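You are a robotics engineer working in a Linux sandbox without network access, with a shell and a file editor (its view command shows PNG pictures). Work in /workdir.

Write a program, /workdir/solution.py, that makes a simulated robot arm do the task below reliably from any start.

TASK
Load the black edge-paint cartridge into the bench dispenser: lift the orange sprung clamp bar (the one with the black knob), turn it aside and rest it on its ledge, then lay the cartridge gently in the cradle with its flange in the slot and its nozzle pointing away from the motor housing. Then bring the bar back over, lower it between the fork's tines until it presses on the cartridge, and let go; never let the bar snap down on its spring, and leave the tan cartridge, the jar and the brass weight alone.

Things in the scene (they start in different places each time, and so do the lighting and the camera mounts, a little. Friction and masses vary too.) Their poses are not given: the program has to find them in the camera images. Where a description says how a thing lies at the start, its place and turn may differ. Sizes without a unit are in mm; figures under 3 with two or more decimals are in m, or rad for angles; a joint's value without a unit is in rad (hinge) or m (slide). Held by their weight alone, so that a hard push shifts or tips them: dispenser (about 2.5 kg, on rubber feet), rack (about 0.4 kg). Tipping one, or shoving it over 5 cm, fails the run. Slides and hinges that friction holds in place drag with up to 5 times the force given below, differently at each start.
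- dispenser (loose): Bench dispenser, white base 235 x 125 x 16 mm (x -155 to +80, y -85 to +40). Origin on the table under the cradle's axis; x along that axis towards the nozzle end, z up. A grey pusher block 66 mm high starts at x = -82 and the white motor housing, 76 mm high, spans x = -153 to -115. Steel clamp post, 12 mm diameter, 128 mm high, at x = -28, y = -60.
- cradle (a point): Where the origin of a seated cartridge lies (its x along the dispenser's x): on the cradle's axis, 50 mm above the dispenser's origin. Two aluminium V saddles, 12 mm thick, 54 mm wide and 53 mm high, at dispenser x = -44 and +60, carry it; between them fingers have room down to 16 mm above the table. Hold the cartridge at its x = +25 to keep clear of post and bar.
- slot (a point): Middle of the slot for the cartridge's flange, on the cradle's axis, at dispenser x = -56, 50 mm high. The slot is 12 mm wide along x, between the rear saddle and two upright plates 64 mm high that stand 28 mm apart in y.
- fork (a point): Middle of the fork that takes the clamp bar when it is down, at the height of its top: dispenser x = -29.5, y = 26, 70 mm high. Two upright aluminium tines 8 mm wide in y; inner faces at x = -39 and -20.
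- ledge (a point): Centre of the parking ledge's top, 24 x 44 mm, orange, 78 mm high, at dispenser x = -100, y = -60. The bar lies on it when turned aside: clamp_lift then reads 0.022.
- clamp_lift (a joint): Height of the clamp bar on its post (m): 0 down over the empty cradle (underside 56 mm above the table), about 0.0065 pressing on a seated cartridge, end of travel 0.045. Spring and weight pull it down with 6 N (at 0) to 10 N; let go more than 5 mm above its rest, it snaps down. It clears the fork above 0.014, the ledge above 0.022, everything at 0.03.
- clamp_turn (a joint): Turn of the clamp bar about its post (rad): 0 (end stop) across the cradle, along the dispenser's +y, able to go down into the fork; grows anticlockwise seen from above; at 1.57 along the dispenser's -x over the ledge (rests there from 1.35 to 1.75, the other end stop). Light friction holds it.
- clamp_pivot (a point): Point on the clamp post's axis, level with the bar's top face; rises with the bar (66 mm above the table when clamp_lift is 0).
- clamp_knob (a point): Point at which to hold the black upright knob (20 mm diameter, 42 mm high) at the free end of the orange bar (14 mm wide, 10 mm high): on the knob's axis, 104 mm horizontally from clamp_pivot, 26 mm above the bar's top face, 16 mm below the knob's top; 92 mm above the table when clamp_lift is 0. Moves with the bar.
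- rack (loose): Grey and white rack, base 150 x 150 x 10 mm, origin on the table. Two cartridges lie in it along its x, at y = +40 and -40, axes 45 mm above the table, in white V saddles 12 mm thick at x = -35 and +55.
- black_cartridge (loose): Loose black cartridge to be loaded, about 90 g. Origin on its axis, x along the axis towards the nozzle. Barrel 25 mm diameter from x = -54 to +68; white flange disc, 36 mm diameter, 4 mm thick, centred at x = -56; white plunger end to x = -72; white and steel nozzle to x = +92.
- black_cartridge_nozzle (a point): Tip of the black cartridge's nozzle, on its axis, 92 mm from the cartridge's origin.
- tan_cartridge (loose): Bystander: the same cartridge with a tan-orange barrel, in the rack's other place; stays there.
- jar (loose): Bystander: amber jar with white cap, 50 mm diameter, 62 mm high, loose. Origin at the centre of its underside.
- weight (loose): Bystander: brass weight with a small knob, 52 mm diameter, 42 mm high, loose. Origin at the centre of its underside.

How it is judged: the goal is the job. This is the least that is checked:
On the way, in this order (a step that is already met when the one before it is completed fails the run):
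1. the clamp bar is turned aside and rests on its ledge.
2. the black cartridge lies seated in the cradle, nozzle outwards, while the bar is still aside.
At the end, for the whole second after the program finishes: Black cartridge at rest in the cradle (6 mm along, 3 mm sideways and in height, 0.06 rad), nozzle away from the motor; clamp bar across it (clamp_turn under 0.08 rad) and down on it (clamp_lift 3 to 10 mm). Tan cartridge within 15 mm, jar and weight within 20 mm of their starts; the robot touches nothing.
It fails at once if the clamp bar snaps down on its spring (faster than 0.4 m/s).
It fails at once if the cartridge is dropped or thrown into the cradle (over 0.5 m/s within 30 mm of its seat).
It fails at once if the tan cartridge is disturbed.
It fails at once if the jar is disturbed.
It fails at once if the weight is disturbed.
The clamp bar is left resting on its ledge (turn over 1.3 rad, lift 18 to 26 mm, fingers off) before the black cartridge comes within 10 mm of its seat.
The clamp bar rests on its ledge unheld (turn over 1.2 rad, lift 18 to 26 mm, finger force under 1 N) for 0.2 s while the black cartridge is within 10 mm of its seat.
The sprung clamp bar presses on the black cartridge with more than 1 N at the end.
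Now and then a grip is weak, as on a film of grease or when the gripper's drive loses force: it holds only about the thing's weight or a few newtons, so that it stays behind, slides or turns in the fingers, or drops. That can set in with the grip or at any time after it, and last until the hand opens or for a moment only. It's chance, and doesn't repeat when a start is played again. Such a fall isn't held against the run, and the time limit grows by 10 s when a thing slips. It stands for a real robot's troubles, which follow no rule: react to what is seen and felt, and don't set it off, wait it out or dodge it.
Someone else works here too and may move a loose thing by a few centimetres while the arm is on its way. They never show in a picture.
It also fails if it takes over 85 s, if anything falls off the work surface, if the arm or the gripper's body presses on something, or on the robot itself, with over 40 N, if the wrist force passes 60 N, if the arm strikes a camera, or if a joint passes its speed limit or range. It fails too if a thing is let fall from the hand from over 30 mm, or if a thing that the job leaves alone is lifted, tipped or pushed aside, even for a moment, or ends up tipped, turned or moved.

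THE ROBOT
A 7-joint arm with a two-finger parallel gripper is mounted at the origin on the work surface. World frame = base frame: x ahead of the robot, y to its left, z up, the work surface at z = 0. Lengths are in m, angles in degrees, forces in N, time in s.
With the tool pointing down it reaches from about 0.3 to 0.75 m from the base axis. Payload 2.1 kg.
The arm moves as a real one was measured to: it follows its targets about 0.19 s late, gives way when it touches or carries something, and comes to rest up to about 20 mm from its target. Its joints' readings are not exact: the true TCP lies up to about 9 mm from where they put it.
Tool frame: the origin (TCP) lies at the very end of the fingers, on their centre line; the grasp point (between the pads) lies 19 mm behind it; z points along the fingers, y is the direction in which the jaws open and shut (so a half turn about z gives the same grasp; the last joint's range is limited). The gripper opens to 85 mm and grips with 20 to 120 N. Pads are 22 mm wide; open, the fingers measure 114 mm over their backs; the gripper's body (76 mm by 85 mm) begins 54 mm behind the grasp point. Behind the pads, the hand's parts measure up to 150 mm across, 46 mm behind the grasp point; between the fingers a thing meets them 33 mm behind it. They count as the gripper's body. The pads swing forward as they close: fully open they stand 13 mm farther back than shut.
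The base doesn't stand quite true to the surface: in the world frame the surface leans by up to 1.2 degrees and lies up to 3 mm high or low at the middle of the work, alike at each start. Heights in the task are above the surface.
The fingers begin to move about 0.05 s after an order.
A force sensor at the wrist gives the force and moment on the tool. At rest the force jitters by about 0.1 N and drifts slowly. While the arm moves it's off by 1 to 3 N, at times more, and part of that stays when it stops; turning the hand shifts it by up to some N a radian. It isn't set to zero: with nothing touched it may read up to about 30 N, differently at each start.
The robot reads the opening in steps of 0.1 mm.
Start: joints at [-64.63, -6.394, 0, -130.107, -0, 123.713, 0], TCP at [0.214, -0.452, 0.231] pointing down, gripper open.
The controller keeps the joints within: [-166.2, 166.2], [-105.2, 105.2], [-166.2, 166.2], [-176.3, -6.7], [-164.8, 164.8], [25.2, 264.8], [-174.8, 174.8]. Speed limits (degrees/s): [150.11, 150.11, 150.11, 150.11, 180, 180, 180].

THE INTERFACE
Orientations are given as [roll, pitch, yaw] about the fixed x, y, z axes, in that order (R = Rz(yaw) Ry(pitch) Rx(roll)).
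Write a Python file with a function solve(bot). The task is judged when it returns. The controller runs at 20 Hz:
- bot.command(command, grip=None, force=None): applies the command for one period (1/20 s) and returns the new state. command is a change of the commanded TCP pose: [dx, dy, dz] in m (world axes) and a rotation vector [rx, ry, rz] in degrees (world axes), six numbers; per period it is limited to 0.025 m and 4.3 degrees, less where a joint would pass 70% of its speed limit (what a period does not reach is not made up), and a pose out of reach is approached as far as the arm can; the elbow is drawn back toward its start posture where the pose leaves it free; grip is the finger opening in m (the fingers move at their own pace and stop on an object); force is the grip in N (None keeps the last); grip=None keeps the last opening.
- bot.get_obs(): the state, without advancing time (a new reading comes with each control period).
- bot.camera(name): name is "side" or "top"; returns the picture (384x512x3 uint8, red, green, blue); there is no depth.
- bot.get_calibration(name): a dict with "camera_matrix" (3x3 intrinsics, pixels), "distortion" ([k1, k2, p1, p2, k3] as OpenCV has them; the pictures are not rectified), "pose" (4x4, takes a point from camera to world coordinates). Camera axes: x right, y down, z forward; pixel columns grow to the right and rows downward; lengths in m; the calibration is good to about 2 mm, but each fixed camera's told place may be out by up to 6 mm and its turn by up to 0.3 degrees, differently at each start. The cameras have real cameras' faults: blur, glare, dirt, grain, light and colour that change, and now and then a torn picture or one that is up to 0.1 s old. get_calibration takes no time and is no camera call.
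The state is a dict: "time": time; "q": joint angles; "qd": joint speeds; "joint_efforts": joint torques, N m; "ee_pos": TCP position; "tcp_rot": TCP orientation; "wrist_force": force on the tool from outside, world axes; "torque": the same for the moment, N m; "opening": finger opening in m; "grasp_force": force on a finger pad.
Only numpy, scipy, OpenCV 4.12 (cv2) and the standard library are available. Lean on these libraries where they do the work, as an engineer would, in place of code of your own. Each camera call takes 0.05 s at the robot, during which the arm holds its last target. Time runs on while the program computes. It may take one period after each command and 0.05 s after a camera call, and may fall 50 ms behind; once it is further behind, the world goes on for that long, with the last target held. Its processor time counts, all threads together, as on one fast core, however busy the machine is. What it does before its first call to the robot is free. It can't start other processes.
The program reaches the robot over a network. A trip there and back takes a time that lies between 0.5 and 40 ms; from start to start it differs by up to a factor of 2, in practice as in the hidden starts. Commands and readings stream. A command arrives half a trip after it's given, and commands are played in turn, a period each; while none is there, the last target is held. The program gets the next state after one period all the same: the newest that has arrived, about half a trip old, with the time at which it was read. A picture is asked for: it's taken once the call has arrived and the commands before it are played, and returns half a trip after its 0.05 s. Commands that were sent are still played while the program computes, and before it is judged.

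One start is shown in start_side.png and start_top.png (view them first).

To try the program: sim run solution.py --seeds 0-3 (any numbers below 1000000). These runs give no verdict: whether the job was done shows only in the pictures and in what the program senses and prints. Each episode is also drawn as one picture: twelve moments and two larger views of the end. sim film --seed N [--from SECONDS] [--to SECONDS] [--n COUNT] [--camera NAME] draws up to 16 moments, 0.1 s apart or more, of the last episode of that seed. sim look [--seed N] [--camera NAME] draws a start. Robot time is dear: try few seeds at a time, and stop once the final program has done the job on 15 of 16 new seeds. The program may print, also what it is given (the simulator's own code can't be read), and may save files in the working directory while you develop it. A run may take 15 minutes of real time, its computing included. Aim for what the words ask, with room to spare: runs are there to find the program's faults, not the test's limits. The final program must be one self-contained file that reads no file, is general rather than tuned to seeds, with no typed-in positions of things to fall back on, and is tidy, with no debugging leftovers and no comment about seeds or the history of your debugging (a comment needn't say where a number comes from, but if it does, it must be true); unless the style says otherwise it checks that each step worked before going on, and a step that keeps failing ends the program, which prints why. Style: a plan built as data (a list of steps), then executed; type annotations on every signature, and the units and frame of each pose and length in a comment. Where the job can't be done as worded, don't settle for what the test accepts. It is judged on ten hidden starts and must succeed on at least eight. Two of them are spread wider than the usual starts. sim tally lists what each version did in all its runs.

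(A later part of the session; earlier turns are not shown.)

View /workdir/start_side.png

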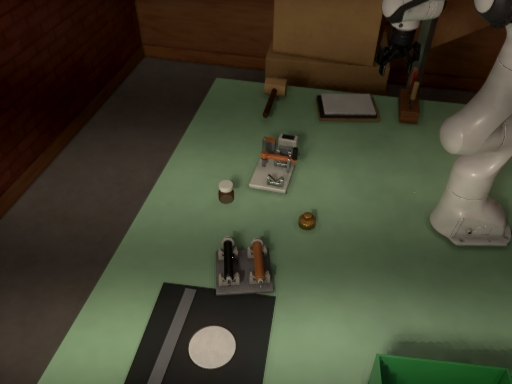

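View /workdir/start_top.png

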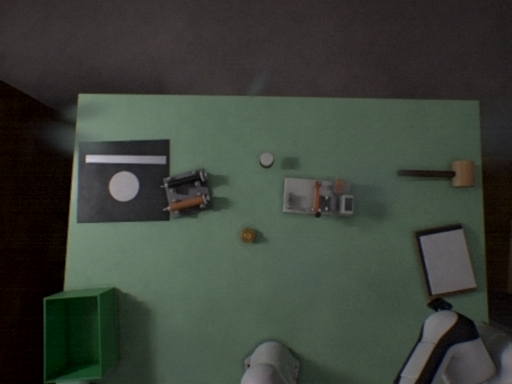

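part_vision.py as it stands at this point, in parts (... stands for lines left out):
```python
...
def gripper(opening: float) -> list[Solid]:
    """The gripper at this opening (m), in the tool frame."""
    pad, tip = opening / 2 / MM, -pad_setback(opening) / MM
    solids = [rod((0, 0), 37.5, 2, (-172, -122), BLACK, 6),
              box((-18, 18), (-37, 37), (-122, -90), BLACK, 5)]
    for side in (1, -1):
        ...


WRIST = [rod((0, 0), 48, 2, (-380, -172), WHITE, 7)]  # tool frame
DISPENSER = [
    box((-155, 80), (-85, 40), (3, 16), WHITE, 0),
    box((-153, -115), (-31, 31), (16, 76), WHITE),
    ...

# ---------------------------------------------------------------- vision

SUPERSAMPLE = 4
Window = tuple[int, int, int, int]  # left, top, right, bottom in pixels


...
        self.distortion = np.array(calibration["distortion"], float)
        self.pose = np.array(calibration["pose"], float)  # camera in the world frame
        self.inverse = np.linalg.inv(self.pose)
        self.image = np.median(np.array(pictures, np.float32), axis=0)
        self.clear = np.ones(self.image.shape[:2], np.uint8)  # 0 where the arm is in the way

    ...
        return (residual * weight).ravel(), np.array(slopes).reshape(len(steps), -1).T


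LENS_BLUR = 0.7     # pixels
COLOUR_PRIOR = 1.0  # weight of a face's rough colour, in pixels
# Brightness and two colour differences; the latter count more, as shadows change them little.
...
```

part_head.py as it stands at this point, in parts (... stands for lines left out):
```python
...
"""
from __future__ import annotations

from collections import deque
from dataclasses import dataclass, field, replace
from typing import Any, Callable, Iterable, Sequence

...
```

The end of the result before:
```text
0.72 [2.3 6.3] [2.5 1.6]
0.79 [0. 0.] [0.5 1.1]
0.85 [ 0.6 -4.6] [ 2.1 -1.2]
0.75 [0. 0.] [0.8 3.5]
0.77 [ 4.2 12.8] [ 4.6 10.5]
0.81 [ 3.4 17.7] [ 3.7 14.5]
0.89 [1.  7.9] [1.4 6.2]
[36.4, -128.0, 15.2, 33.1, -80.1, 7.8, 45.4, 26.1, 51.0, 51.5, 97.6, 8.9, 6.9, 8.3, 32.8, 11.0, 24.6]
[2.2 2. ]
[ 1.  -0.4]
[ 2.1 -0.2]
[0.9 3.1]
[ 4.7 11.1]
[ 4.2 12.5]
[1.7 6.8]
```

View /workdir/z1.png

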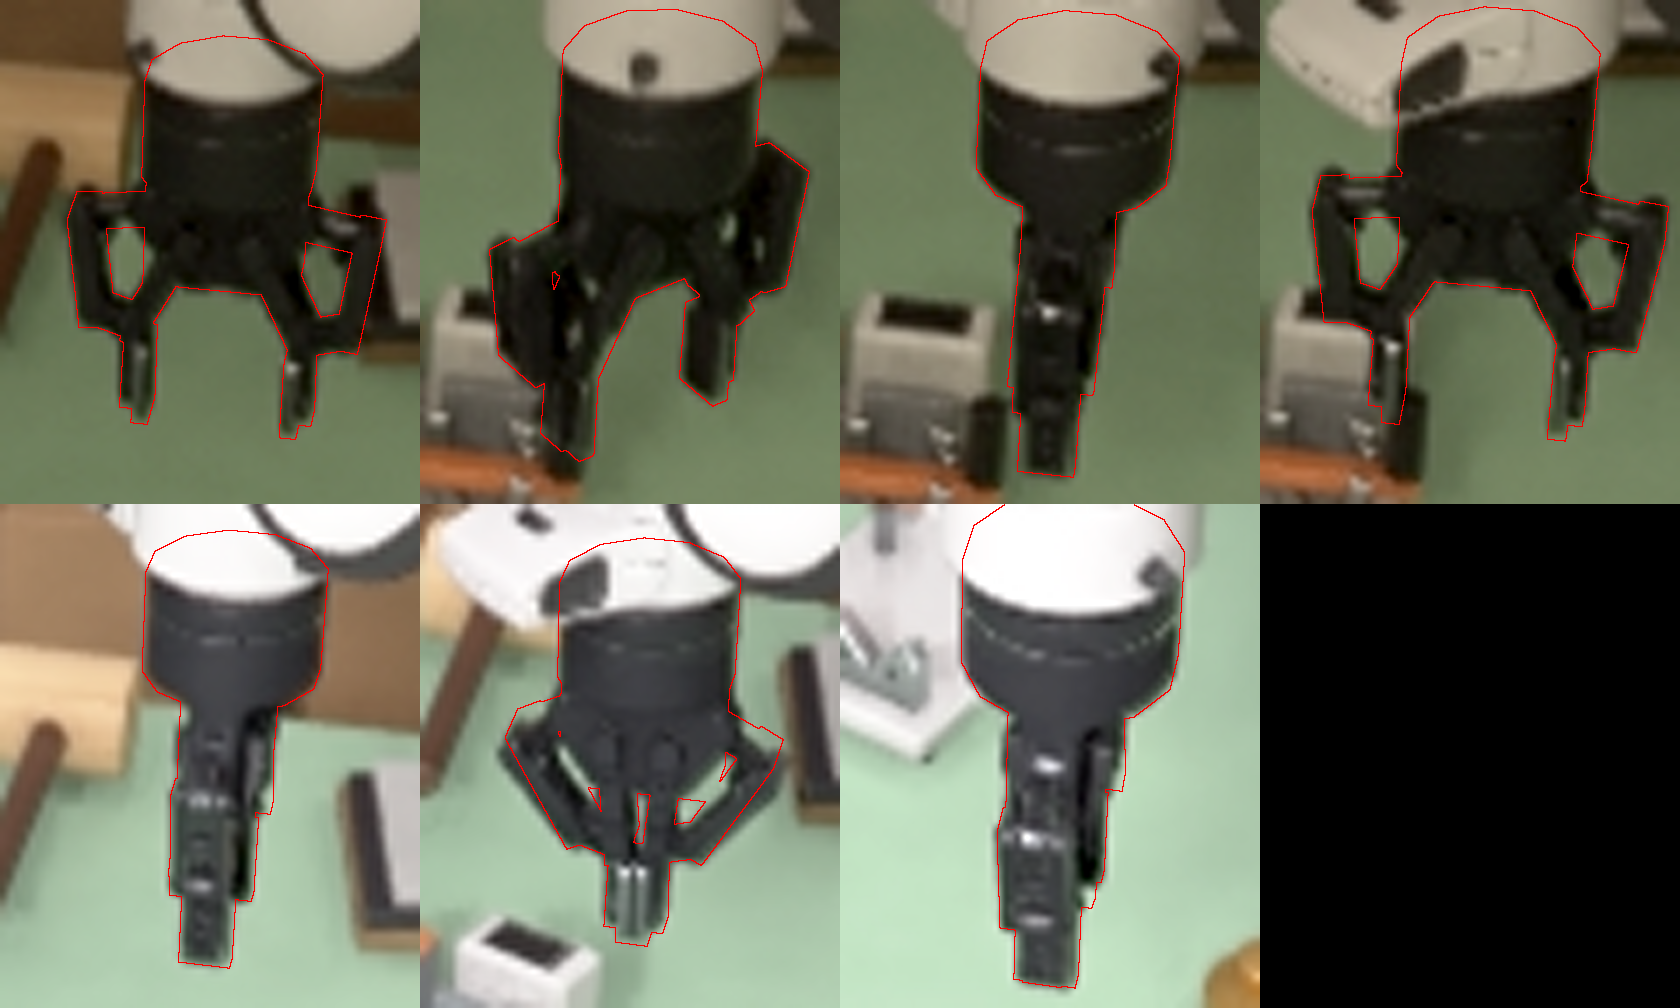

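```bash
cd /workdir; python3 - <<'E'
s=open('part_vision.py').read()
a=s.index("    solids = [rod((0, 0), 37.5");b=s.index("DISPENSER = [")
s=s[:a]+'''    solids = [rod((0, 0), 36.5, 2, (-172, -128), BLACK, 6),
              box((-15, 15), (-33, 33), (-128, -80), BLACK, 5)]
    for side in (1, -1):
        knuckle, heel = (side * (pad + 8), tip - 45), (side * (pad + 26), tip - 51)
        crank = (side * (pad / 3 + 51.5), tip - 97.5)
        solids += [box((-11, 11), (side * pad, side * (pad + 7)), (tip - 38, tip), BLACK, 5),
                   link((side * (pad + 9), tip - 7), knuckle, 8, 14),
                   link((side * 13, -102), knuckle, 8.5, 33), link(knuckle, heel, 10, 14),
                   link(heel, crank, 11, 25), link(crank, (side * 31, -108), 9, 14)]
    return solids


WRIST = [rod((0, 0), 65, 2, (-380, -170), WHITE, 7)]  # encloses the wrist; tool frame
'''+s[b:]
s=s.replace("self.image = np.median(np.array(pictures, np.float32), axis=0)","""a, b, c = pictures  # their median is free of torn and stale parts
        self.image = cv2.max(cv2.min(a, b), cv2.min(cv2.max(a, b), c)).astype(np.float32)""")
c=s[s.index("LENS_BLUR = 0.7"):s.index("def fill(")]
s=s.replace(c,"").replace("SUPERSAMPLE = 4\n","SUPERSAMPLE = 4\n"+c.rstrip()+"\n")
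open('part_vision.py','w').write(s)
E
cat > part_arm.py <<'E'
# ---------------------------------------------------------------- the arm

PERIOD = 0.05
LAG = 5  # periods from a command to the reading that shows it
# Link geometry (modified Denavit-Hartenberg: a in m, d in m, alpha in degrees).
LINKS = [(0, 0.333, 0), (0, 0, -90), (0, 0.316, 90), (0.0825, 0, 90), (-0.0825, 0.384, -90),
         (0, 0, 90), (0.088, 0, 90)]
FLANGE, TOOL = 0.107, 0.2804  # m along the last joint's axis
# The arm acts as springs with dry friction; values fitted to recorded free motions.
JOINT_STIFFNESS = np.diag([19.0, 26, 34, 20, 10, 28, 10])        # N m/rad
FLANGE_STIFFNESS = np.diag([380.0, 380, 380, 15.7, 15.7, 15.7])  # N/m and N m/rad
JOINT_FRICTION = np.array([1.1, 0.9, 0.17, 0.68, 0.28, 0.73, 0.57])  # N m
# Feedback on position (3 entries, m) and orientation (3 entries, rad).
PROPORTIONAL = np.repeat([0.4, 0.3], 3)
INTEGRAL = np.repeat([2.2, 2.2], 3)  # 1/s
ERROR_CAP = np.repeat([6.5 * MM, 0.02], 3)
INTEGRAL_CAP = np.repeat([40 * MM, 0.08], 3)
YIELD_GAIN = 4 * MM   # m/s of target speed per N, along a force-controlled direction
BUMP = 8.0            # N: a free motion has hit something
Stop = Callable[[], bool]
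Yielding = Sequence[tuple[Array, float]]  # unit vectors (arm frame) and the force (N) along them


def jacobians(joints: Array) -> tuple[Array, Array]:
    """6x7 Jacobians (arm frame) of the TCP and of the flange, for joint angles in rad."""
    pose, axes, origins = np.eye(4), [], []
    for (a, d, alpha), angle in zip(LINKS, joints):
        c, s = np.cos(np.radians(alpha)), np.sin(np.radians(alpha))
        twist = np.array([[1, 0, 0, a], [0, c, -s, 0], [0, s, c, 0], [0, 0, 0, 1]])
        pose = pose @ twist @ frame((0, 0, d), angle)
        axes.append(pose[:3, 2])
        origins.append(pose[:3, 3])
    tcp, flange = (np.hstack([np.cross(axes, origins[-1] + length * axes[-1] - origins), axes]).T
                   for length in (TOOL, FLANGE))
    return tcp, flange


def orientation(yaw: float, tilt: float) -> Rotation:
    """The tool pointing down, its x at `yaw` and dipping by `tilt` (rad, arm frame)."""
    return Rotation.from_euler("xyz", [np.pi, tilt, yaw])


def ease(share: float) -> float:
    """Smooth step from 0 to 1."""
    share = min(share, 1.0)
    return share * share * (3 - 2 * share)


class Arm:
    """Position and force control of the TCP. Positions are in m in the arm frame."""

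    def __init__(self, bot: Any) -> None:
        self.bot = bot
        self.state = bot.get_obs()
        self.goal = self.position                        # where the TCP should be
        self.yaw = np.radians(self.state["tcp_rot"][2])  # of the tool's x, not wrapped
        self.tilt = 0.0
        self.history = deque([(self.goal, self.yaw, self.tilt)] * LAG, LAG)
        self.target = self.goal, orientation(self.yaw, self.tilt)  # what the controller holds
        self.integral = np.zeros(6)                      # m and rad
        self.zero = np.array(self.state["wrist_force"])
        self.grip: tuple[float | None, float | None] = (None, None)  # opening (m), force (N)
        self.steer_rotation = True                       # off while the knob fixes the hand

    @property
    def position(self) -> Array:
        """The TCP as the joints measure it."""
        return np.array(self.state["ee_pos"])

    @property
    def rotation(self) -> Rotation:
        """The tool's orientation as the joints measure it."""
        return Rotation.from_euler("xyz", self.state["tcp_rot"], degrees=True)

    @property
    def force(self) -> Array:
        """Force on the tool since the last tare (N, arm frame)."""
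        return np.array(self.state["wrist_force"]) - self.zero

    @property
    def opening(self) -> float:
        """Gap between the pads (m)."""
        return self.state["opening"]

    def mechanics(self) -> tuple[Array, Array]:
        """The TCP's Jacobian, and the shift of the target (m, rad) per N m of joint torque."""
        tcp, flange = jacobians(np.radians(self.state["q"]))
        return tcp, tcp @ np.linalg.inv(JOINT_STIFFNESS + flange.T @ FLANGE_STIFFNESS @ flange)

    def step(self, goal: Array | None = None, yaw: float | None = None,
             tilt: float | None = None, yielding: Yielding = ()) -> None:
        """One control period toward the goal pose; along `yielding`, force is held instead."""
        goal = self.goal if goal is None else goal
        yaw = self.yaw if yaw is None else yaw
        tilt = self.tilt if tilt is None else tilt
        due, *due_angles = self.history[0]
        error = np.r_[due - self.position, self.steer_rotation
                      * (orientation(*due_angles) * self.rotation.inv()).as_rotvec()]
        for direction, wanted in yielding:
            error[:3] -= direction * (error[:3] @ direction)
            excess = np.clip(self.force @ direction - wanted, -10, 10)
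            self.integral[:3] += direction * YIELD_GAIN * excess * PERIOD
        error = np.clip(error, -ERROR_CAP, ERROR_CAP)
        velocity = np.r_[goal - self.goal, 0.0, 0.0, yaw - self.yaw] / PERIOD
        haste = (np.linalg.norm(goal - due) + 0.1 * abs(yaw - due_angles[0])) / 0.06
        self.integral += INTEGRAL * error * PERIOD / (1 + haste ** 2)
        self.integral = np.clip(self.integral, -INTEGRAL_CAP, INTEGRAL_CAP)
        jacobian, compliance = self.mechanics()
        joint_speeds = np.linalg.pinv(jacobian) @ (velocity + error)
        friction = compliance @ (JOINT_FRICTION * np.tanh(joint_speeds / 0.014))
        lead = self.integral + PROPORTIONAL * error + friction
        self.goal, self.yaw, self.tilt = goal, yaw, tilt
        self.history.append((goal, yaw, tilt))
        self.send(goal + lead[:3], Rotation.from_rotvec(lead[3:]) * orientation(yaw, tilt))

    def send(self, position: Array, rotation: Rotation) -> None:
        """Command a target (arm frame), as far as one period's limits allow."""
        shift = position - self.target[0]
        turn = (rotation * self.target[1].inv()).as_rotvec(degrees=True)
        shift /= max(1.0, np.linalg.norm(shift) / 0.024)
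        turn /= max(1.0, np.linalg.norm(turn) / 4.2)
        self.target = (self.target[0] + shift,
                       Rotation.from_rotvec(turn, degrees=True) * self.target[1])
        self.state = self.bot.command([*shift, *turn], *self.grip)

    def halt(self, directions: Iterable[Array] = np.eye(3), keep_force: bool = False) -> None:
        """Make the present position the goal along these unit vectors.

        The target backs off by as much, unless `keep_force` is set.
        """
        for direction in directions:
            shift = direction * ((self.position - self.goal) @ direction)
            self.goal = self.goal + shift
            self.integral[:3] -= keep_force * shift
        self.history.extend([(self.goal, self.yaw, self.tilt)] * LAG)

    def lean(self, force: Array) -> None:
        """Shift the target so that the arm exerts this much more force (N, arm frame)."""
        jacobian, compliance = self.mechanics()
        self.integral += compliance @ jacobian[:3].T @ force

    def wait(self, seconds: float, yielding: Yielding = ()) -> None:
        """Stay at the goal, except along the yielding directions."""
        for _ in range(round(seconds / PERIOD)):
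            self.step(yielding=yielding)
        if yielding:
            self.halt([direction for direction, _ in yielding], keep_force=True)

    def tare(self) -> None:
        """Take the present force as zero."""
        readings = []
        for _ in range(4):
            self.step()
            readings.append(self.state["wrist_force"])
        self.zero = np.mean(readings, 0)

    def settle(self, tolerance: float = 1.5 * MM, timeout: float = 1.0) -> None:
        """Wait until the TCP stays within `tolerance` (m) of its goal, or for `timeout` (s)."""
        calm = 0
        for _ in range(round(timeout / PERIOD)):
            self.step()
            calm = calm + 1 if np.linalg.norm(self.goal - self.position) < tolerance else 0
            if calm >= 2:
                return

    def move(self, goal: Array, yaw: float | None = None, tilt: float | None = None,
             speed: float = 0.25, bump: float = BUMP, stop: Stop | None = None,
             yielding: Yielding = ()) -> bool:
        """Go straight to `goal` at a mean `speed` (m/s); True if `stop` ended the move early.

        Fails if the force grows by `bump` (N).
        """
        start = np.r_[self.goal, self.yaw, self.tilt]
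        change = np.r_[goal, self.yaw if yaw is None else yaw,
                       self.tilt if tilt is None else tilt] - start
        length, turn = np.linalg.norm(change[:3]), np.linalg.norm(change[3:])
        duration = max(length / speed, 2.2 * np.sqrt(length), turn / 0.85, 0.9 * np.sqrt(turn))
        count = int(duration / PERIOD) + 1
        limit = np.linalg.norm(self.force) + bump
        for index in range(count + LAG - 1):
            pose = start + ease((index + 1) / count) * change
            self.step(pose[:3], pose[3], pose[4], yielding)
            if np.linalg.norm(self.force) > limit:
                self.halt()
                raise StepFailed(f"the hand met {np.linalg.norm(self.force):.0f} N on its way")
            if stop is not None and stop():
                self.halt()
                return True
        return False

    def creep(self, direction: Array, distance: float, speed: float, stop: Stop,
              yielding: Yielding = (), keep_force: bool = False) -> bool:
        """Feel along a unit vector for up to `distance` (m) at `speed` (m/s); True on `stop`."""
        start, stopped = self.position, False
        for _ in range(round((distance / speed + 1.5) / PERIOD)):
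            self.step(self.goal + direction * speed * PERIOD, yielding=yielding)
            stopped = stop()
            if stopped or (self.position - start) @ direction > distance:
                break
        self.halt([direction], keep_force)
        return stopped

    def close(self, force: float) -> None:
        """Shut the fingers with `force` (N), letting the hand centre itself on what they meet."""
        jaws = [(heading(self.yaw + np.pi / 2), 0.0)]
        self.grip = (0.0, force)
        self.wait(0.3, jaws)
        for _ in range(10):
            before = self.opening
            self.wait(0.15, jaws)
            if abs(self.opening - before) < 0.3 * MM:
                return

    def open(self, opening: float) -> None:
        """Open the fingers to `opening` (m) and wait for them."""
        self.grip = (opening, None)
        for _ in range(15):
            self.step()
            if self.opening > opening - 3 * MM:
                break
        self.steer_rotation = True


E
cat > part_job.py <<'E'
# ---------------------------------------------------------------- the job

WORKSPACE = np.array([[x, y, 0.0] for x in (0.25, 0.8) for y in (-0.5, 0.5)])  # world corners
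OPEN = 60 * MM            # finger opening for approaching the knob or the barrel
KNOB_GRIP, BARREL_GRIP = 60.0, 80.0  # N
KNOB_WIDTH, BARREL_WIDTH = 20 * MM, 25 * MM
TRAVEL_HEIGHT = 155 * MM  # TCP above the table: clears the post, also with the cartridge
KNOB_HOLD = 12 * MM       # TCP above the bar's top while it holds the knob
SWING_LIFT = 35 * MM      # clamp_lift for turning the bar
LEDGE_TURN, LEDGE_LIFT, CLAMPED_LIFT = 1.56, 22 * MM, 6.5 * MM
SPRING = 7.0              # N with which the bar pulls down, roughly
GRASP_ALONG = 24 * MM     # grasp point on the cartridge's x
GRASP_DEPTH = 17 * MM     # TCP below the cartridge's axis
FLANGE_PLAY = 4 * MM      # the flange's way from the slot's middle to the plates
MOVED = 4 * MM            # a thing seen farther than this from its last place has been moved
PLANAR = {X: 1.5 * MM, Y: 1.5 * MM, YAW: 0.02}  # entries to fit, with their steps
BAR_ENTRIES = {TURN: 0.02, LIFT: 1.5 * MM}
RACK_ENTRIES = {**PLANAR, BLACK_X: 1.5 * MM, TAN_X: 1.5 * MM}
RECOGNISED = 0.45         # least correlation of a model with the picture


def around(point: Array, reach: float) -> Array:
    """Corners of a level square `reach` (m) to each side of a point (world frame)."""
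    return point[:3] + reach * np.array([[-1, -1, 0], [-1, 1, 0], [1, -1, 0], [1, 1, 0]])


def turned(state: Array, degrees: Iterable[float]) -> list[Array]:
    """Copies of a state, turned about the vertical by each of these angles."""
    return [changed(state, {YAW: state[YAW] + np.radians(angle)}) for angle in degrees]


def track(view: View, model: Model, state: Array, entries: dict[int, float], name: str) -> Array:
    """Find a thing again, within a few centimetres of `state` and at the same height."""
    score, found = view.search(model, [state], around(state, 0.07))[0]
    if np.linalg.norm(found[:3] - state[:3]) > 6 * MM or score < 0.6:
        score, found = view.search(model, turned(found, range(-21, 22, 7)), around(found, 0.03))[0]
    if score < RECOGNISED:
        raise StepFailed(f"the {name} is not to be seen where it was")
    return refine([view], model, found, entries)


def triangulate(side: View, top: View, in_side: Array, in_top: Array) -> Array:
    """The point of the side camera's ray through `in_side` that is nearest to the top camera's
    ray through `in_top` (world frame, m)."""
    rays = np.c_[in_side - side.pose[:3, 3], top.pose[:3, 3] - in_top]
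    shares = np.linalg.lstsq(rays, top.pose[:3, 3] - side.pose[:3, 3], rcond=None)[0]
    return side.pose[:3, 3] + shares[0] * rays[:, 0]


class Job:
    """What is known about the scene, and the steps that change it."""

    def __init__(self, bot: Any) -> None:
        self.bot = bot
        self.arm = Arm(bot)
        self.calibration = {name: bot.get_calibration(name) for name in ("side", "top")}
        self.home = self.arm.goal, self.arm.yaw  # out of both cameras' way; arm frame
        self.dispenser = np.zeros(6)  # states, world frame
        self.rack = np.zeros(7)
        self.cartridge = np.zeros(5)
        self.offset = np.zeros(3)     # world minus arm coordinates of the TCP (m)
        self.height_felt = False      # whether touch has fixed the offset along the line of sight
        self.place = "rack"           # of the cartridge: rack, hand, cradle, loose or lost
        self.holds_knob = False
        self.bar_known = True         # False after the bar may have got away
        self.knob_level = 0.0         # arm z of the TCP (m) at which the held bar has lift 0
        self.held = np.eye(4)         # the held cartridge's pose in the tool frame

    # ------------------------------------------------------------ seeing

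    def look(self, camera: str = "side") -> View:
        """Take pictures with the arm at rest."""
        view = View(self.calibration[camera], [self.bot.camera(camera) for _ in range(3)])
        self.arm.state = self.bot.get_obs()
        return view

    def tool_pose(self, position: Array) -> Array:
        """4x4 world pose of the tool in its present orientation, the TCP at `position` (m)."""
        pose = frame(position)
        pose[:3, :3] = self.arm.rotation.as_matrix()
        return pose

    def look_past_hand(self, sight_hand: bool = True) -> View:
        """A side picture with the hand masked; on the way, measure where the hand really is."""
        view = self.look()
        fingers = gripper(self.arm.opening)

        def model(state: Array) -> Scene:
            pose = self.tool_pose(state[:3])
            return [(fingers, pose)] + [(BLACK_CARTRIDGE, pose @ self.held)] * (self.place == "hand")

        expected = np.append(self.arm.position + self.offset, 0.0)
        view.hide([(WRIST, self.tool_pose(expected[:3]))])
        if sight_hand:
            score, found = view.search(model, [expected], around(expected, 0.03))[0]
            if score < RECOGNISED:
                raise StepFailed("the hand is not to be seen")
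            found = refine([view], model, found, {X: 1.5 * MM, Y: 2 * MM})
            shift, ray = (found - expected)[:3], self.line_of_sight()
            self.offset = self.offset + shift - ray * (shift @ ray)
            expected = found
        view.hide(model(expected))
        return view

    def line_of_sight(self) -> Array:
        """Unit vector from the side camera to the TCP (world frame)."""
        ray = self.arm.position + self.offset - np.array(self.calibration["side"]["pose"])[:3, 3]
        return ray / np.linalg.norm(ray)

    def loaded_dispenser(self, state: Array) -> Scene:
        """The dispenser, with the cartridge if that is in its cradle."""
        seat = frame(state[:3], state[YAW]) @ frame(SEAT)
        return dispenser_model(state) + [(BLACK_CARTRIDGE, seat)] * (self.place == "cradle")

    def see_dispenser(self, view: View) -> float:
        """Update the dispenser's place; returns how far it has moved (m)."""
        before = self.dispenser
        self.dispenser = track(view, self.loaded_dispenser, before, PLANAR, "dispenser")
        return float(np.linalg.norm((self.dispenser - before)[:3])
                     + 0.06 * abs(self.dispenser[YAW] - before[YAW]))

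    def see_bar(self, view: View) -> None:
        """Update the bar's turn and lift."""
        turns = self.dispenser[TURN] + np.arange(-3, 4) * 0.1
        guesses = [changed(self.dispenser, {TURN: turn, LIFT: lift})
                   for turn in np.unique(np.clip(turns, 0, 1.75)) for lift in (0, 0.011, 0.022)]
        best = view.search(self.loaded_dispenser, guesses, around(self.dispenser, 0.002))[0][1]
        state = np.r_[self.dispenser[:TURN], best[TURN:]]
        self.dispenser = refine([view], self.loaded_dispenser, state, {**PLANAR, **BAR_ENTRIES})
        self.bar_known = True

    def see_cartridge(self, view: View) -> float:
        """Update the place of the cartridge to be picked; returns how far it has moved (m)."""
        before = self.cartridge
        if self.place == "rack":
            self.rack = track(view, rack_model, self.rack, RACK_ENTRIES, "rack")
            self.cartridge = self.racked_cartridge()
        else:
            self.cartridge = track(view, cartridge_model, before, PLANAR, "black cartridge")
        return float(np.linalg.norm((self.cartridge - before)[:3]))

    def racked_cartridge(self) -> Array:
        """The black cartridge's state according to the rack's."""
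        return np.r_[rack_model(self.rack)[1][1][:3, 3], self.rack[YAW], 0.0]

    def survey(self) -> None:
        """Find the dispenser and the rack in both cameras."""
        self.arm.grip = (OPEN, KNOB_GRIP)
        self.arm.step()
        top, side = self.look("top"), self.look("side")
        middle = WORKSPACE.mean(0)
        misfits = []

        def locate(model: Model, kinds: list[list[float]], entries: dict[int, float],
                   name: str) -> Array:
            guesses = [guess for kind in kinds
                       for guess in turned(np.r_[middle, 0.0, kind], range(0, 360, 15))]
            candidates = []
            for _, rough in top.search(model, guesses, WORKSPACE, shrink=2)[:4]:
                above, in_top = top.search(model, turned(rough, (-6, 0, 6)), around(rough, 0.02))[0]
                aside, in_side = side.search(model, [in_top], around(in_top, 0.04))[0]
                candidates.append((above + aside, in_top, in_side))
            score, in_top, in_side = max(candidates, key=lambda candidate: candidate[0])
            if score < 2 * RECOGNISED:
                raise StepFailed(f"the {name} is not to be seen")
            in_top = refine([top], model, in_top, entries)
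            in_side = refine([side], model, in_side, entries)
            in_side[:3] = triangulate(side, top, in_side[:3], in_top[:3])
            misfits.append(in_side[:3] - top.on_plane(top.project(in_top[None, :3])[0], in_side[Z]))
            return in_side

        self.dispenser = locate(dispenser_model, [[0, 0]], PLANAR, "dispenser")
        self.rack = locate(rack_model, [[1, 0, 0], [-1, 0, 0]], RACK_ENTRIES, "rack")
        self.cartridge = self.racked_cartridge()
        # Make the top camera agree with the side camera.
        self.calibration["top"] = {**self.calibration["top"],
                                   "pose": frame(np.mean(misfits, 0)) @ top.pose}

    # ------------------------------------------------------------ moving

    def on_dispenser(self, point: Array) -> Array:
        """A point of the dispenser frame in the arm frame (m)."""
        return apply(frame(self.dispenser[:3], self.dispenser[YAW]), point) - self.offset

    def travel_level(self) -> float:
        """Arm z (m) of the TCP for moves across the table."""
        return self.on_dispenser(TRAVEL_HEIGHT * UP)[2]

    def rise(self) -> None:
        """Go straight up to the travel level."""
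        if self.arm.goal[2] < self.travel_level() - 15 * MM:
            self.arm.move(np.append(self.arm.goal[:2], self.travel_level()), speed=0.12)

    def travel(self, point: Array, yaw: float | None = None, tilt: float = 0.0) -> None:
        """Go to the travel level above a point (arm frame, m)."""
        self.rise()
        self.arm.move(np.append(point[:2], self.travel_level()), yaw, tilt)

    def wrist_yaw(self, yaw: float, stations: Sequence[tuple[Array, float]]) -> float:
        """The nearest tool yaw equal to `yaw` up to half turns that keeps the last joint in range
        at each station: a place (arm frame, m) and the turn (rad) made by then."""
        def cost(option: float) -> float:
            joint = max(abs(np.arctan2(place[1], place[0]) - option - turn)
                        for place, turn in stations)
            return abs(option - self.arm.yaw) + 100 * max(0.0, joint - 2.5)

        return min(wrap(yaw) + np.pi * np.arange(-2, 3), key=cost)

    # ------------------------------------------------------------ the clamp bar

    def bar_direction(self) -> Array:
        """Unit vector from the post to the knob."""
        return heading(self.dispenser[YAW] + np.pi / 2 + self.dispenser[TURN])

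    def knob_foot(self) -> Array:
        """Where the knob's axis meets the bar's top (arm frame, m)."""
        top = PIVOT + (BAR_TOP + self.dispenser[LIFT]) * UP
        return self.on_dispenser(top) + KNOB_RADIUS * self.bar_direction()

    def carries_bar(self) -> bool:
        """Whether the fingers are on the knob and bear the spring's pull."""
        return abs(self.arm.opening - KNOB_WIDTH) < 3 * MM and self.arm.force[2] < -2.5

    def grip_knob(self, final_turn: float) -> None:
        """Take the knob with the jaws along the bar, ready to turn it to `final_turn`."""
        arm = self.arm
        arm.grip = (OPEN, KNOB_GRIP)

        def yaw() -> float:
            foot, turn = self.knob_foot(), self.dispenser[TURN]
            return self.wrist_yaw(self.dispenser[YAW] + turn, [(foot, 0), (foot, final_turn - turn)])

        self.travel(self.knob_foot() , yaw())
        arm.settle(3 * MM)
        view = self.look_past_hand()
        self.see_dispenser(view)
        if not self.bar_known:
            self.see_bar(view)
        for _ in range(3):
            self.travel(self.knob_foot(), yaw())
            arm.tare()
            # Stop short of the bar, and look whether the dispenser is still there.
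            touched = arm.move(self.knob_foot() + 12 * MM * UP, speed=0.07,
                               stop=lambda: arm.force[2] > 3.5)
            if self.see_dispenser(self.look_past_hand(False)) < MOVED and not touched:
                break
        else:
            raise StepFailed("the fingers do not get down around the knob")
        self.feel_bar_top()
        arm.move(self.knob_foot() + KNOB_HOLD * UP, speed=0.05)
        arm.settle()
        arm.tare()
        level = arm.position[2] - self.dispenser[LIFT]
        arm.steer_rotation = False
        arm.close(KNOB_GRIP)
        if abs(arm.opening - KNOB_WIDTH) > 3 * MM:
            raise StepFailed(f"the fingers closed to {arm.opening / MM:.0f} mm, not on the knob")
        self.holds_knob, self.knob_level = True, (level + arm.position[2] - self.dispenser[LIFT]) / 2

    def feel_bar_top(self) -> None:
        """Touch the bar with the inner fingertip to learn its height."""
        arm = self.arm
        arm.tare()
        if not arm.creep(-UP, 35 * MM, 0.02, lambda: arm.force[2] > 2.0):
            raise StepFailed("the finger did not meet the bar")
        excess = arm.position[2] + pad_setback(arm.opening) - self.knob_foot()[2]
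        if self.height_felt:
            self.dispenser[LIFT] = np.clip(self.dispenser[LIFT] + excess, 0.0, LEDGE_LIFT)
        else:
            ray = self.line_of_sight()
            self.offset = self.offset - ray * excess / ray[2]
            self.height_felt = True

    def lift_bar(self) -> None:
        """Raise the bar clear of everything."""
        arm = self.arm
        radial = [(self.bar_direction(), 0.0)]
        arm.lean(SPRING * UP)
        arm.move(np.append(arm.goal[:2], self.knob_level + SWING_LIFT), speed=0.035, bump=20.0,
                 yielding=radial)
        arm.wait(0.15, radial)
        if not self.carries_bar():
            raise StepFailed("the knob slipped from the fingers")

    def turn_bar(self, turn: float) -> None:
        """Swing the raised bar to `turn` (rad), the hand turning with it."""
        arm = self.arm
        pivot = self.on_dispenser(PIVOT)
        start, yaw, first = arm.goal - pivot, arm.yaw, self.dispenser[TURN]
        count = int((abs(turn - first) / 0.7 + 0.4) / PERIOD)
        angles = deque([0.0] * LAG, LAG)
        for index in range(count + LAG):
            angles.append(ease((index + 1) / count) * (turn - first))
            self.dispenser[TURN] = first + angles[0]
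            arm.step(pivot + apply(frame((0, 0, 0), angles[-1]), start), yaw + angles[-1],
                     yielding=[(self.bar_direction(), 0.0)])
            blocked = np.linalg.norm(arm.force[:2]) > 12.0
            if blocked or not self.carries_bar():
                arm.halt()
                raise StepFailed("the bar is blocked" if blocked else "the knob slipped")
        arm.halt([self.bar_direction()], keep_force=True)

    def lower_bar(self) -> float:
        """Lower the bar until something else bears the spring; returns its lift (m)."""
        arm = self.arm
        if not arm.creep(-UP, 48 * MM, 0.022, lambda: arm.force[2] > -1.5,
                         [(self.bar_direction(), 0.0)], keep_force=True):
            raise StepFailed("the bar does not come to rest")
        self.dispenser[LIFT] = arm.position[2] - self.knob_level
        return self.dispenser[LIFT]

    def release_knob(self) -> None:
        """Take all load off the knob, let go and rise."""
        radial = self.bar_direction()
        self.arm.wait(0.4, [(UP, 1.5), (radial, 0.0), (np.cross(UP, radial), 0.0)])
        self.arm.open(OPEN)
        self.holds_knob = False
        self.rise()

    def rest_on_ledge(self) -> None:
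        """Put the bar down on its ledge and let go."""
        self.lower_bar()
        self.release_knob()

    def lower_into_fork(self) -> None:
        """Line the bar up at its end stop, lower it onto the cartridge and let go."""
        arm = self.arm
        radial = self.bar_direction()
        aside = np.cross(UP, radial)
        for attempt in range(3):
            if attempt:
                arm.lean(SPRING * UP)
                arm.move(arm.goal + 8 * MM * UP, bump=20.0, yielding=[(radial, 0.0)])
            if not arm.creep(-aside, 25 * MM, 0.015, lambda: arm.force @ aside > 3.5,
                             [(radial, 0.0)]):
                raise StepFailed("the bar did not meet its end stop")
            self.dispenser[TURN] = 0.0
            arm.move(arm.goal + (1.5 + attempt) * MM * aside, yielding=[(radial, 0.0)])
            if self.lower_bar() < CLAMPED_LIFT + 4 * MM or arm.opening < KNOB_WIDTH - 3 * MM:
                break
        self.release_knob()

    def check_bar(self, turns: tuple[float, float], lifts: tuple[float, float]) -> None:
        """See that the free bar's turn (rad) and lift (m) lie within these bounds."""
        self.arm.move(self.arm.goal + 30 * MM * UP)
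        view = self.look_past_hand(False)
        self.see_dispenser(view)
        self.see_bar(view)
        turn, lift = self.dispenser[TURN], self.dispenser[LIFT]
        if not (turns[0] < turn < turns[1] and lifts[0] < lift < lifts[1]):
            raise StepFailed(f"the bar is at {turn:.2f} rad and {lift / MM:.0f} mm")

    # ------------------------------------------------------------ the cartridge

    def barrel_point(self) -> Array:
        """Where the TCP goes to grasp the lying cartridge (arm frame, m)."""
        pose = cartridge_model(self.cartridge)[0][1]
        return apply(pose, np.array([GRASP_ALONG, 0.0, -GRASP_DEPTH])) - self.offset

    def holds_barrel(self) -> bool:
        """Whether the fingers stand a barrel's width apart."""
        return abs(self.arm.opening - BARREL_WIDTH) < 3 * MM

    def pick_cartridge(self) -> None:
        """Grasp the black cartridge across its barrel and lift it."""
        arm = self.arm
        arm.grip = (OPEN, BARREL_GRIP)

        def hover() -> None:
            turn = wrap(self.dispenser[YAW] - self.cartridge[YAW])
            yaw = self.wrist_yaw(self.cartridge[YAW],
                                 [(self.barrel_point(), 0), (self.on_dispenser(SEAT), turn)])
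            self.travel(self.barrel_point(), yaw,
                        self.cartridge[PITCH] * np.cos(yaw - self.cartridge[YAW]))

        hover()
        arm.settle(3 * MM)
        self.see_cartridge(self.look_past_hand())
        for _ in range(3):
            hover()
            arm.tare()
            touched = arm.move(self.barrel_point() + 45 * MM * UP, speed=0.1,
                               stop=lambda: arm.force[2] > 3.5)
            if self.see_cartridge(self.look_past_hand(False)) < MOVED and not touched:
                break
        else:
            raise StepFailed("the fingers do not get down to the cartridge")
        if arm.move(self.barrel_point(), speed=0.045, stop=lambda: arm.force[2] > 2.5):
            raise StepFailed("a finger came down on something")
        arm.settle(1 * MM)
        arm.close(BARREL_GRIP)
        if not self.holds_barrel():
            self.place = "lost"
            raise StepFailed(f"the fingers closed to {arm.opening / MM:.0f} mm, not on the barrel")
        # The pads centre and align the barrel; its place along them is as seen.
        tool = self.tool_pose(arm.position + self.offset)
        seen = np.linalg.inv(tool) @ cartridge_model(self.cartridge)[0][1]
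        self.held = np.diag([np.sign(seen[0, 0]), -np.sign(seen[0, 0]), -1.0, 1.0])
        self.held[:3, 3] = seen[0, 3], 0.0, seen[2, 3]
        self.place = "hand"
        arm.move(arm.goal + 25 * MM * UP, speed=0.05)
        self.rise()
        self.require_cartridge()

    def require_cartridge(self) -> None:
        """Fail if the cartridge has left the fingers."""
        if not self.holds_barrel():
            self.place = "lost"
            raise StepFailed("the cartridge slipped from the fingers")

    def cradle_pose(self, ahead: float, above: float) -> tuple[Array, float]:
        """TCP (arm frame, m) and tool yaw that hold the cartridge so far (m) from its seat."""
        nozzle_yaw = self.arm.yaw + np.arctan2(0.0, self.held[0, 0])
        yaw = self.arm.yaw + wrap(self.dispenser[YAW] - nozzle_yaw)
        origin = self.on_dispenser(SEAT + np.array([ahead, 0.0, above]))
        return origin - orientation(yaw, 0.0).apply(self.held[:3, 3]), yaw

    def carry_cartridge(self) -> None:
        """Bring the cartridge over the cradle."""
        self.travel(*self.cradle_pose(7 * MM, 0.0))
        self.require_cartridge()
        self.arm.settle(3 * MM)
        self.see_dispenser(self.look_past_hand())

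    def lay_cartridge(self) -> None:
        """Feel for the rear saddle and the slot's plates, seat the cartridge and let go."""
        arm = self.arm
        for _ in range(3):
            self.travel(*self.cradle_pose(7 * MM, 0.0))
            arm.tare()
            touched = arm.move(self.cradle_pose(7 * MM, 28 * MM)[0], speed=0.08,
                               stop=lambda: arm.force[2] > 3.0)
            self.require_cartridge()
            if self.see_dispenser(self.look_past_hand(False)) < MOVED and not touched:
                break
        else:
            raise StepFailed("the way down to the cradle is not free")
        ahead = heading(self.dispenser[YAW])
        across = [(np.cross(UP, ahead), 0.0)]
        arm.move(self.cradle_pose(7 * MM, 24 * MM)[0])
        arm.tare()
        if not arm.creep(-UP, 34 * MM, 0.018, lambda: arm.force[2] > 1.8):
            raise StepFailed("the cartridge did not meet the cradle")
        arm.move(arm.goal + 4 * MM * UP)
        if not arm.creep(-ahead, 20 * MM, 0.012, lambda: arm.force @ ahead > 2.5):
            raise StepFailed("the flange did not meet the plates")
        arm.move(arm.goal + (FLANGE_PLAY - 0.5 * MM) * ahead)
        if not arm.creep(-UP, 25 * MM, 0.015, lambda: arm.force[2] > 3.5, across):
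            raise StepFailed("the cartridge did not meet its seat")
        arm.wait(0.3, across + [(UP, 2.0)])
        self.require_cartridge()
        arm.open(OPEN)
        self.place = "cradle"
        self.rise()

    def check_seated(self) -> None:
        """See that the cartridge lies in its seat."""
        self.travel(self.knob_foot(), self.wrist_yaw(self.dispenser[YAW] + self.dispenser[TURN],
                    [(self.knob_foot(), 0), (self.knob_foot(), -self.dispenser[TURN])]))
        view = self.look_past_hand(False)
        self.see_dispenser(view)
        dispenser = dispenser_model(self.dispenser)

        def model(state: Array) -> Scene:
            return dispenser + [(BLACK_CARTRIDGE, dispenser[0][1] @ frame(state[:3], *state[3:]))]

        state = refine([view], model, np.r_[SEAT, 0, 0], {**PLANAR, PITCH: 0.02})
        print("seat", (state[:3] - SEAT) / MM, state[3:])

    def recover(self) -> None:
        """After a failed step: put down what is held and get clear."""
        if self.holds_knob:
            self.bar_known = False
            if self.arm.force[2] < -1.5:
                self.lower_bar()
            self.release_knob()
        self.arm.open(OPEN)
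        self.rise()


# ---------------------------------------------------------------- the plan

@dataclass(frozen=True)
class Step:
    """One step of the plan; it raises StepFailed if it does not have its effect."""
    name: str
    action: Callable[..., None]   # a method of Job
    arguments: tuple = ()
    back_to: str | None = None    # where to go on after a failure; by default the step itself


PLAN = [
    Step("survey", Job.survey),
    Step("grip the knob", Job.grip_knob, (LEDGE_TURN,)),
    Step("lift the bar", Job.lift_bar, (), "grip the knob"),
    Step("turn the bar aside", Job.turn_bar, (LEDGE_TURN,), "grip the knob"),
    Step("rest the bar on its ledge", Job.rest_on_ledge, (), "grip the knob"),
    Step("check the parked bar", Job.check_bar, ((1.38, 1.85), (17 * MM, 28 * MM)), "grip the knob"),
    Step("pick the cartridge", Job.pick_cartridge),
    Step("carry the cartridge", Job.carry_cartridge, (), "pick the cartridge"),
    Step("lay the cartridge", Job.lay_cartridge, (), "pick the cartridge"),
    Step("check the cartridge", Job.check_seated, (), "pick the cartridge"),
    Step("grip the parked knob", Job.grip_knob, (0.0,)),
    Step("lift the parked bar", Job.lift_bar, (), "grip the parked knob"),
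    Step("turn the bar back", Job.turn_bar, (0.06,), "grip the parked knob"),
    Step("lower the bar into the fork", Job.lower_into_fork, (), "grip the parked knob"),
    Step("check the clamp", Job.check_bar, ((-0.1, 0.1), (2 * MM, 11 * MM)), "grip the parked knob"),
]
ATTEMPTS = 3  # per step


def solve(bot: Any) -> None:
    """Execute the plan; go back after a failed step, and give up if one keeps failing."""
    job = Job(bot)
    names = [step.name for step in PLAN]
    failures: Counter[str] = Counter()
    index = 0
    while index < len(PLAN):
        step = PLAN[index]
        try:
            step.action(job, *step.arguments)
            index += 1
        except StepFailed as failure:
            failures[step.name] += 1
            print(f"{job.arm.state['time']:.1f} s: '{step.name}' failed: {failure}")
            try:
                job.recover()
            except StepFailed as trouble:
                print(f"Stopped: cannot get clear: {trouble}")
                return
            if failures[step.name] >= ATTEMPTS:
                print(f"Stopped: '{step.name}' failed {ATTEMPTS} times.")
                return
            index = names.index(step.back_to or step.name)
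    print(f"Done at {job.arm.state['time']:.1f} s: the cartridge is loaded and clamped.")
E
sed -i 's/from collections import deque/from collections import Counter, deque/; s/dataclass, field, replace/dataclass/; /least_squares/d' part_head.py
cat > part_dev.py <<'E'


import pickle, time, traceback
_solve = solve
def solve(bot):
    L={'log':[],'views':[],'marks':[]};J=[]
    np.set_printoptions(precision=1,suppress=True,linewidth=200)
    def wrapm(cls,name,after):
        f=getattr(cls,name)
        def g(self,*a,**k):
            r=f(self,*a,**k);after(self,r,a);return r
        setattr(cls,name,g)
    wrapm(Job,'__init__',lambda s,r,a:J.append(s))
    wrapm(Arm,'send',lambda s,r,a:L['log'].append(dict(s.state,goal=s.goal,due=s.history[0][0],yaw=s.yaw,F=s.force,I=s.integral.copy())))
    snap=lambda s:{k:(v.copy() if hasattr(v,'copy') else v) for k,v in vars(s).items() if k not in('bot','arm')}
    wrapm(Job,'look',lambda s,r,a:L['views'].append((s.arm.state,a,r.image.astype(np.uint8),snap(s))))
    T=lambda:'%5.1f'%J[0].arm.state['time']
    def note(*x):
        L['marks'].append(' '.join(map(str,(T(),*x))))
    def dd(s): d=s.dispenser;return f"{d[:3]*1e3} {np.degrees(d[3]):.1f} turn {d[4]:.3f} lift {d[5]*1e3:.1f}"
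    wrapm(Job,'survey',lambda s,r,a:note('survey',dd(s),s.rack[:3]*1e3,np.degrees(s.rack[3:4]),s.rack[4:]*1e3))
    wrapm(Job,'look_past_hand',lambda s,r,a:a or note(' offset',s.offset*1e3))
    wrapm(Job,'see_dispenser',lambda s,r,a:note(' disp moved %.1f'%(r*1e3),dd(s)))
    wrapm(Job,'see_bar',lambda s,r,a:note(' bar',dd(s)))
    wrapm(Job,'see_cartridge',lambda s,r,a:note(' cart moved %.1f'%(r*1e3),s.cartridge[:3]*1e3,np.degrees(s.cartridge[3:])))
    wrapm(Job,'feel_bar_top',lambda s,r,a:note(' felt',s.offset*1e3,dd(s)))
    wrapm(Job,'lower_bar',lambda s,r,a:note(' lowered %.1f'%(r*1e3)))
    def rel(s): j=J[0];return (s.position-j.on_dispenser(np.zeros(3)))@frame((0,0,0),j.dispenser[3])[:3,:3]*1e3
    def cr(s,r,a):
        j=J[0];x=''
        if j.place=='hand': x=('cart-seat',(s.position-j.cradle_pose(0,0)[0])@frame((0,0,0),j.dispenser[3])[:3,:3]*1e3)
        note(' creep',r,rel(s),'F',s.force,*x)
    wrapm(Arm,'creep',cr)
    wrapm(Arm,'close',lambda s,r,a:note(' closed %.1f'%(s.opening*1e3),rel(s),'F',s.force,s.state['grasp_force']))
    for i,st in enumerate(PLAN):
        def act(j,*a,st=st):
            note('>>',st.name)
            try: st.action(j,*a)
            except StepFailed as e: note('!!',e);raise
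        PLAN[i]=Step(st.name,act,st.arguments,st.back_to)
    if 'inject' in globals(): inject(bot,J,note)
    try: _solve(bot)
    except Exception: print(traceback.format_exc())
    try:
        for c in('side','top'): L['end_'+c]=bot.camera(c)
    except Exception: pass
    fn=f'data/run_{time.time():.3f}.pkl';print(fn);pickle.dump(L,open(fn,'wb'))
E
cat > build.sh <<'E'
cat part_head.py part_vision.py part_arm.py part_job.py > solution.py; cat solution.py part_dev.py > dev.py
E
cat > show.py <<'E'
import pickle,glob,sys,numpy as np
from plot import plot
a=sys.argv[1];f=a if 'pkl' in a else sorted(glob.glob('data/run_*'))[int(a)];d=pickle.load(open(f,'rb'));L=d['log']
if len(sys.argv)<3: print('\n'.join(d['marks']))
else: L=[l for l in L if float(sys.argv[2])<l['time']<float(sys.argv[3])]
g=lambda k:np.array([l[k] for l in L]);r=g('tcp_rot');r[:,0]=r[:,0]%360-180;r[:,2]=(r[:,2]-np.degrees(g('yaw'))+180)%360-180
plot(g('time'),[('z',g('ee_pos')[:,2]*1e3),('err',np.clip((g('ee_pos')-g('due'))*1e3,-10,10)),('rot',np.clip(r,-3,3)),('F',g('F')),('I',g('I')[:,:3]*1e3),('open, grasp',np.c_[g('opening')*1e3,g('grasp_force')])],'z1.png',W=1800)
E
sh build.sh; sim run dev.py --seeds 2; python3 show.py -1
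```

View /workdir/z1.png

```text
seed 2: ran (59.23 s, 3.39 s of it while the program computed)
  peaks (forces smoothed over 0.04 s; joint_speed as a share of its limit): {'wrist_N': 10.44, 'joint_speed': 0.46}; upsets: ['dispenser was moved 19 mm at 3.8 s']
  printed:
    seat [-0.4 -0.7  0. ] [ 0. -0.]
    Done at 57.5 s: the cartridge is loaded and clamped.
    data/run_1799215190.888.pkl
seed 2 drawn, picture: /workdir/pics/film_15_2.png
1 run
  0.0 >> survey
  0.5 >> grip the knob
  5.0  offset [ 5.5  5.1 -5.9]
  5.0  disp moved 20.7 [ 623.4 -107.5   -8.8] 67.1 turn 0.000 lift 0.0
  7.5  disp moved 0.7 [ 623.3 -107.3   -8.8] 67.5 turn 0.000 lift 0.0
  8.7  creep True [-28.   43.8  61.9] F [-2.8  0.3  6. ]
  8.7  felt [ 5.9  2.9 -7.5] [ 623.3 -107.3   -8.8] 67.5 turn 0.000 lift 0.0
 10.8  closed 18.2 [-28.8  43.1  78.8] F [ 0.  -0.5  2.6] 58.55906367301941
 10.8 >> lift the bar
 12.2 >> turn the bar aside
 15.1 >> rest the bar on its ledge
 16.2  creep True [-134.8  -58.6  101.2] F [-2.7  1.  -1.1]
 16.2  lowered 22.4
 17.7 >> check the parked bar
 18.5  disp moved 0.9 [ 623.5 -106.6   -8.8] 67.4 turn 1.560 lift 22.4
 18.5  bar [ 623.3 -106.    -8.8] 67.3 turn 1.574 lift 22.8
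 18.5 >> pick the cartridge
 22.3  offset [ 1.4  2.6 -8.2]
 22.3  cart moved 0.3 [524.7 340.6  41.4] [85.  0.]
 24.3  cart moved 0.5 [524.7 340.1  41.4] [85.  0.]
 27.0  closed 22.5 [396.4 270.9  33.1] F [-0.5 -0.  -0.1] 78.15112352371216
 28.8 >> carry the cartridge
 31.2  offset [ 4.3  3.3 -8.2]
 31.2  disp moved 0.3 [ 623.4 -105.8   -8.8] 67.4 turn 1.574 lift 22.8
 31.2 >> lay the cartridge
 33.5  disp moved 0.6 [ 623.2 -106.3   -8.8] 67.4 turn 1.574 lift 22.8
 35.1  creep True [32.1 -0.2 44. ] F [-0.5  1.   2.2] cart-seat [ 7.9 -0.2 11.2]
 36.8  creep True [22.1 -1.  48.2] F [ 1.3  2.4 -0.4] cart-seat [-2.2 -1.  15.3]
 38.4  creep True [24.7 -0.6 36.6] F [ 0.7 -0.3  5.3] cart-seat [ 0.4 -0.6  3.8]
 40.3 >> check the cartridge
 42.6  disp moved 0.9 [ 623.6 -106.9   -8.8] 67.2 turn 1.574 lift 22.8
 42.6 >> grip the parked knob
 43.5  offset [ 7.2  2.8 -6.4]
 43.5  disp moved 0.2 [ 623.7 -107.1   -8.8] 67.2 turn 1.574 lift 22.8
 45.4  disp moved 0.2 [ 623.6 -107.2   -8.8] 67.2 turn 1.574 lift 22.8
 46.8  creep True [-131.7  -60.9   83. ] F [-1.9  0.5  3.4]
 46.8  felt [ 7.2  2.8 -6.4] [ 623.6 -107.2   -8.8] 67.2 turn 1.574 lift 22.0
 49.0  closed 18.3 [-134.2  -60.5  100.7] F [-0.9  0.2  2.6] 58.68481636047363
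 49.0 >> lift the parked bar
 49.8 >> turn the bar back
 52.6 >> lower the bar into the fork
 53.2  creep True [-31.5  40.7 112.3] F [-1.  -3.5 -9. ]
 55.1  creep True [-32.1  41.1  85.2] F [-4.3 -0.4  0.4]
 55.1  lowered 6.7
 56.6 >> check the clamp
 57.5  disp moved 0.8 [ 623.4 -107.9   -8.8] 67.3 turn 0.000 lift 6.7
 57.5  bar [ 623.7 -107.5   -8.8] 67.0 turn 0.039 lift 7.2
```

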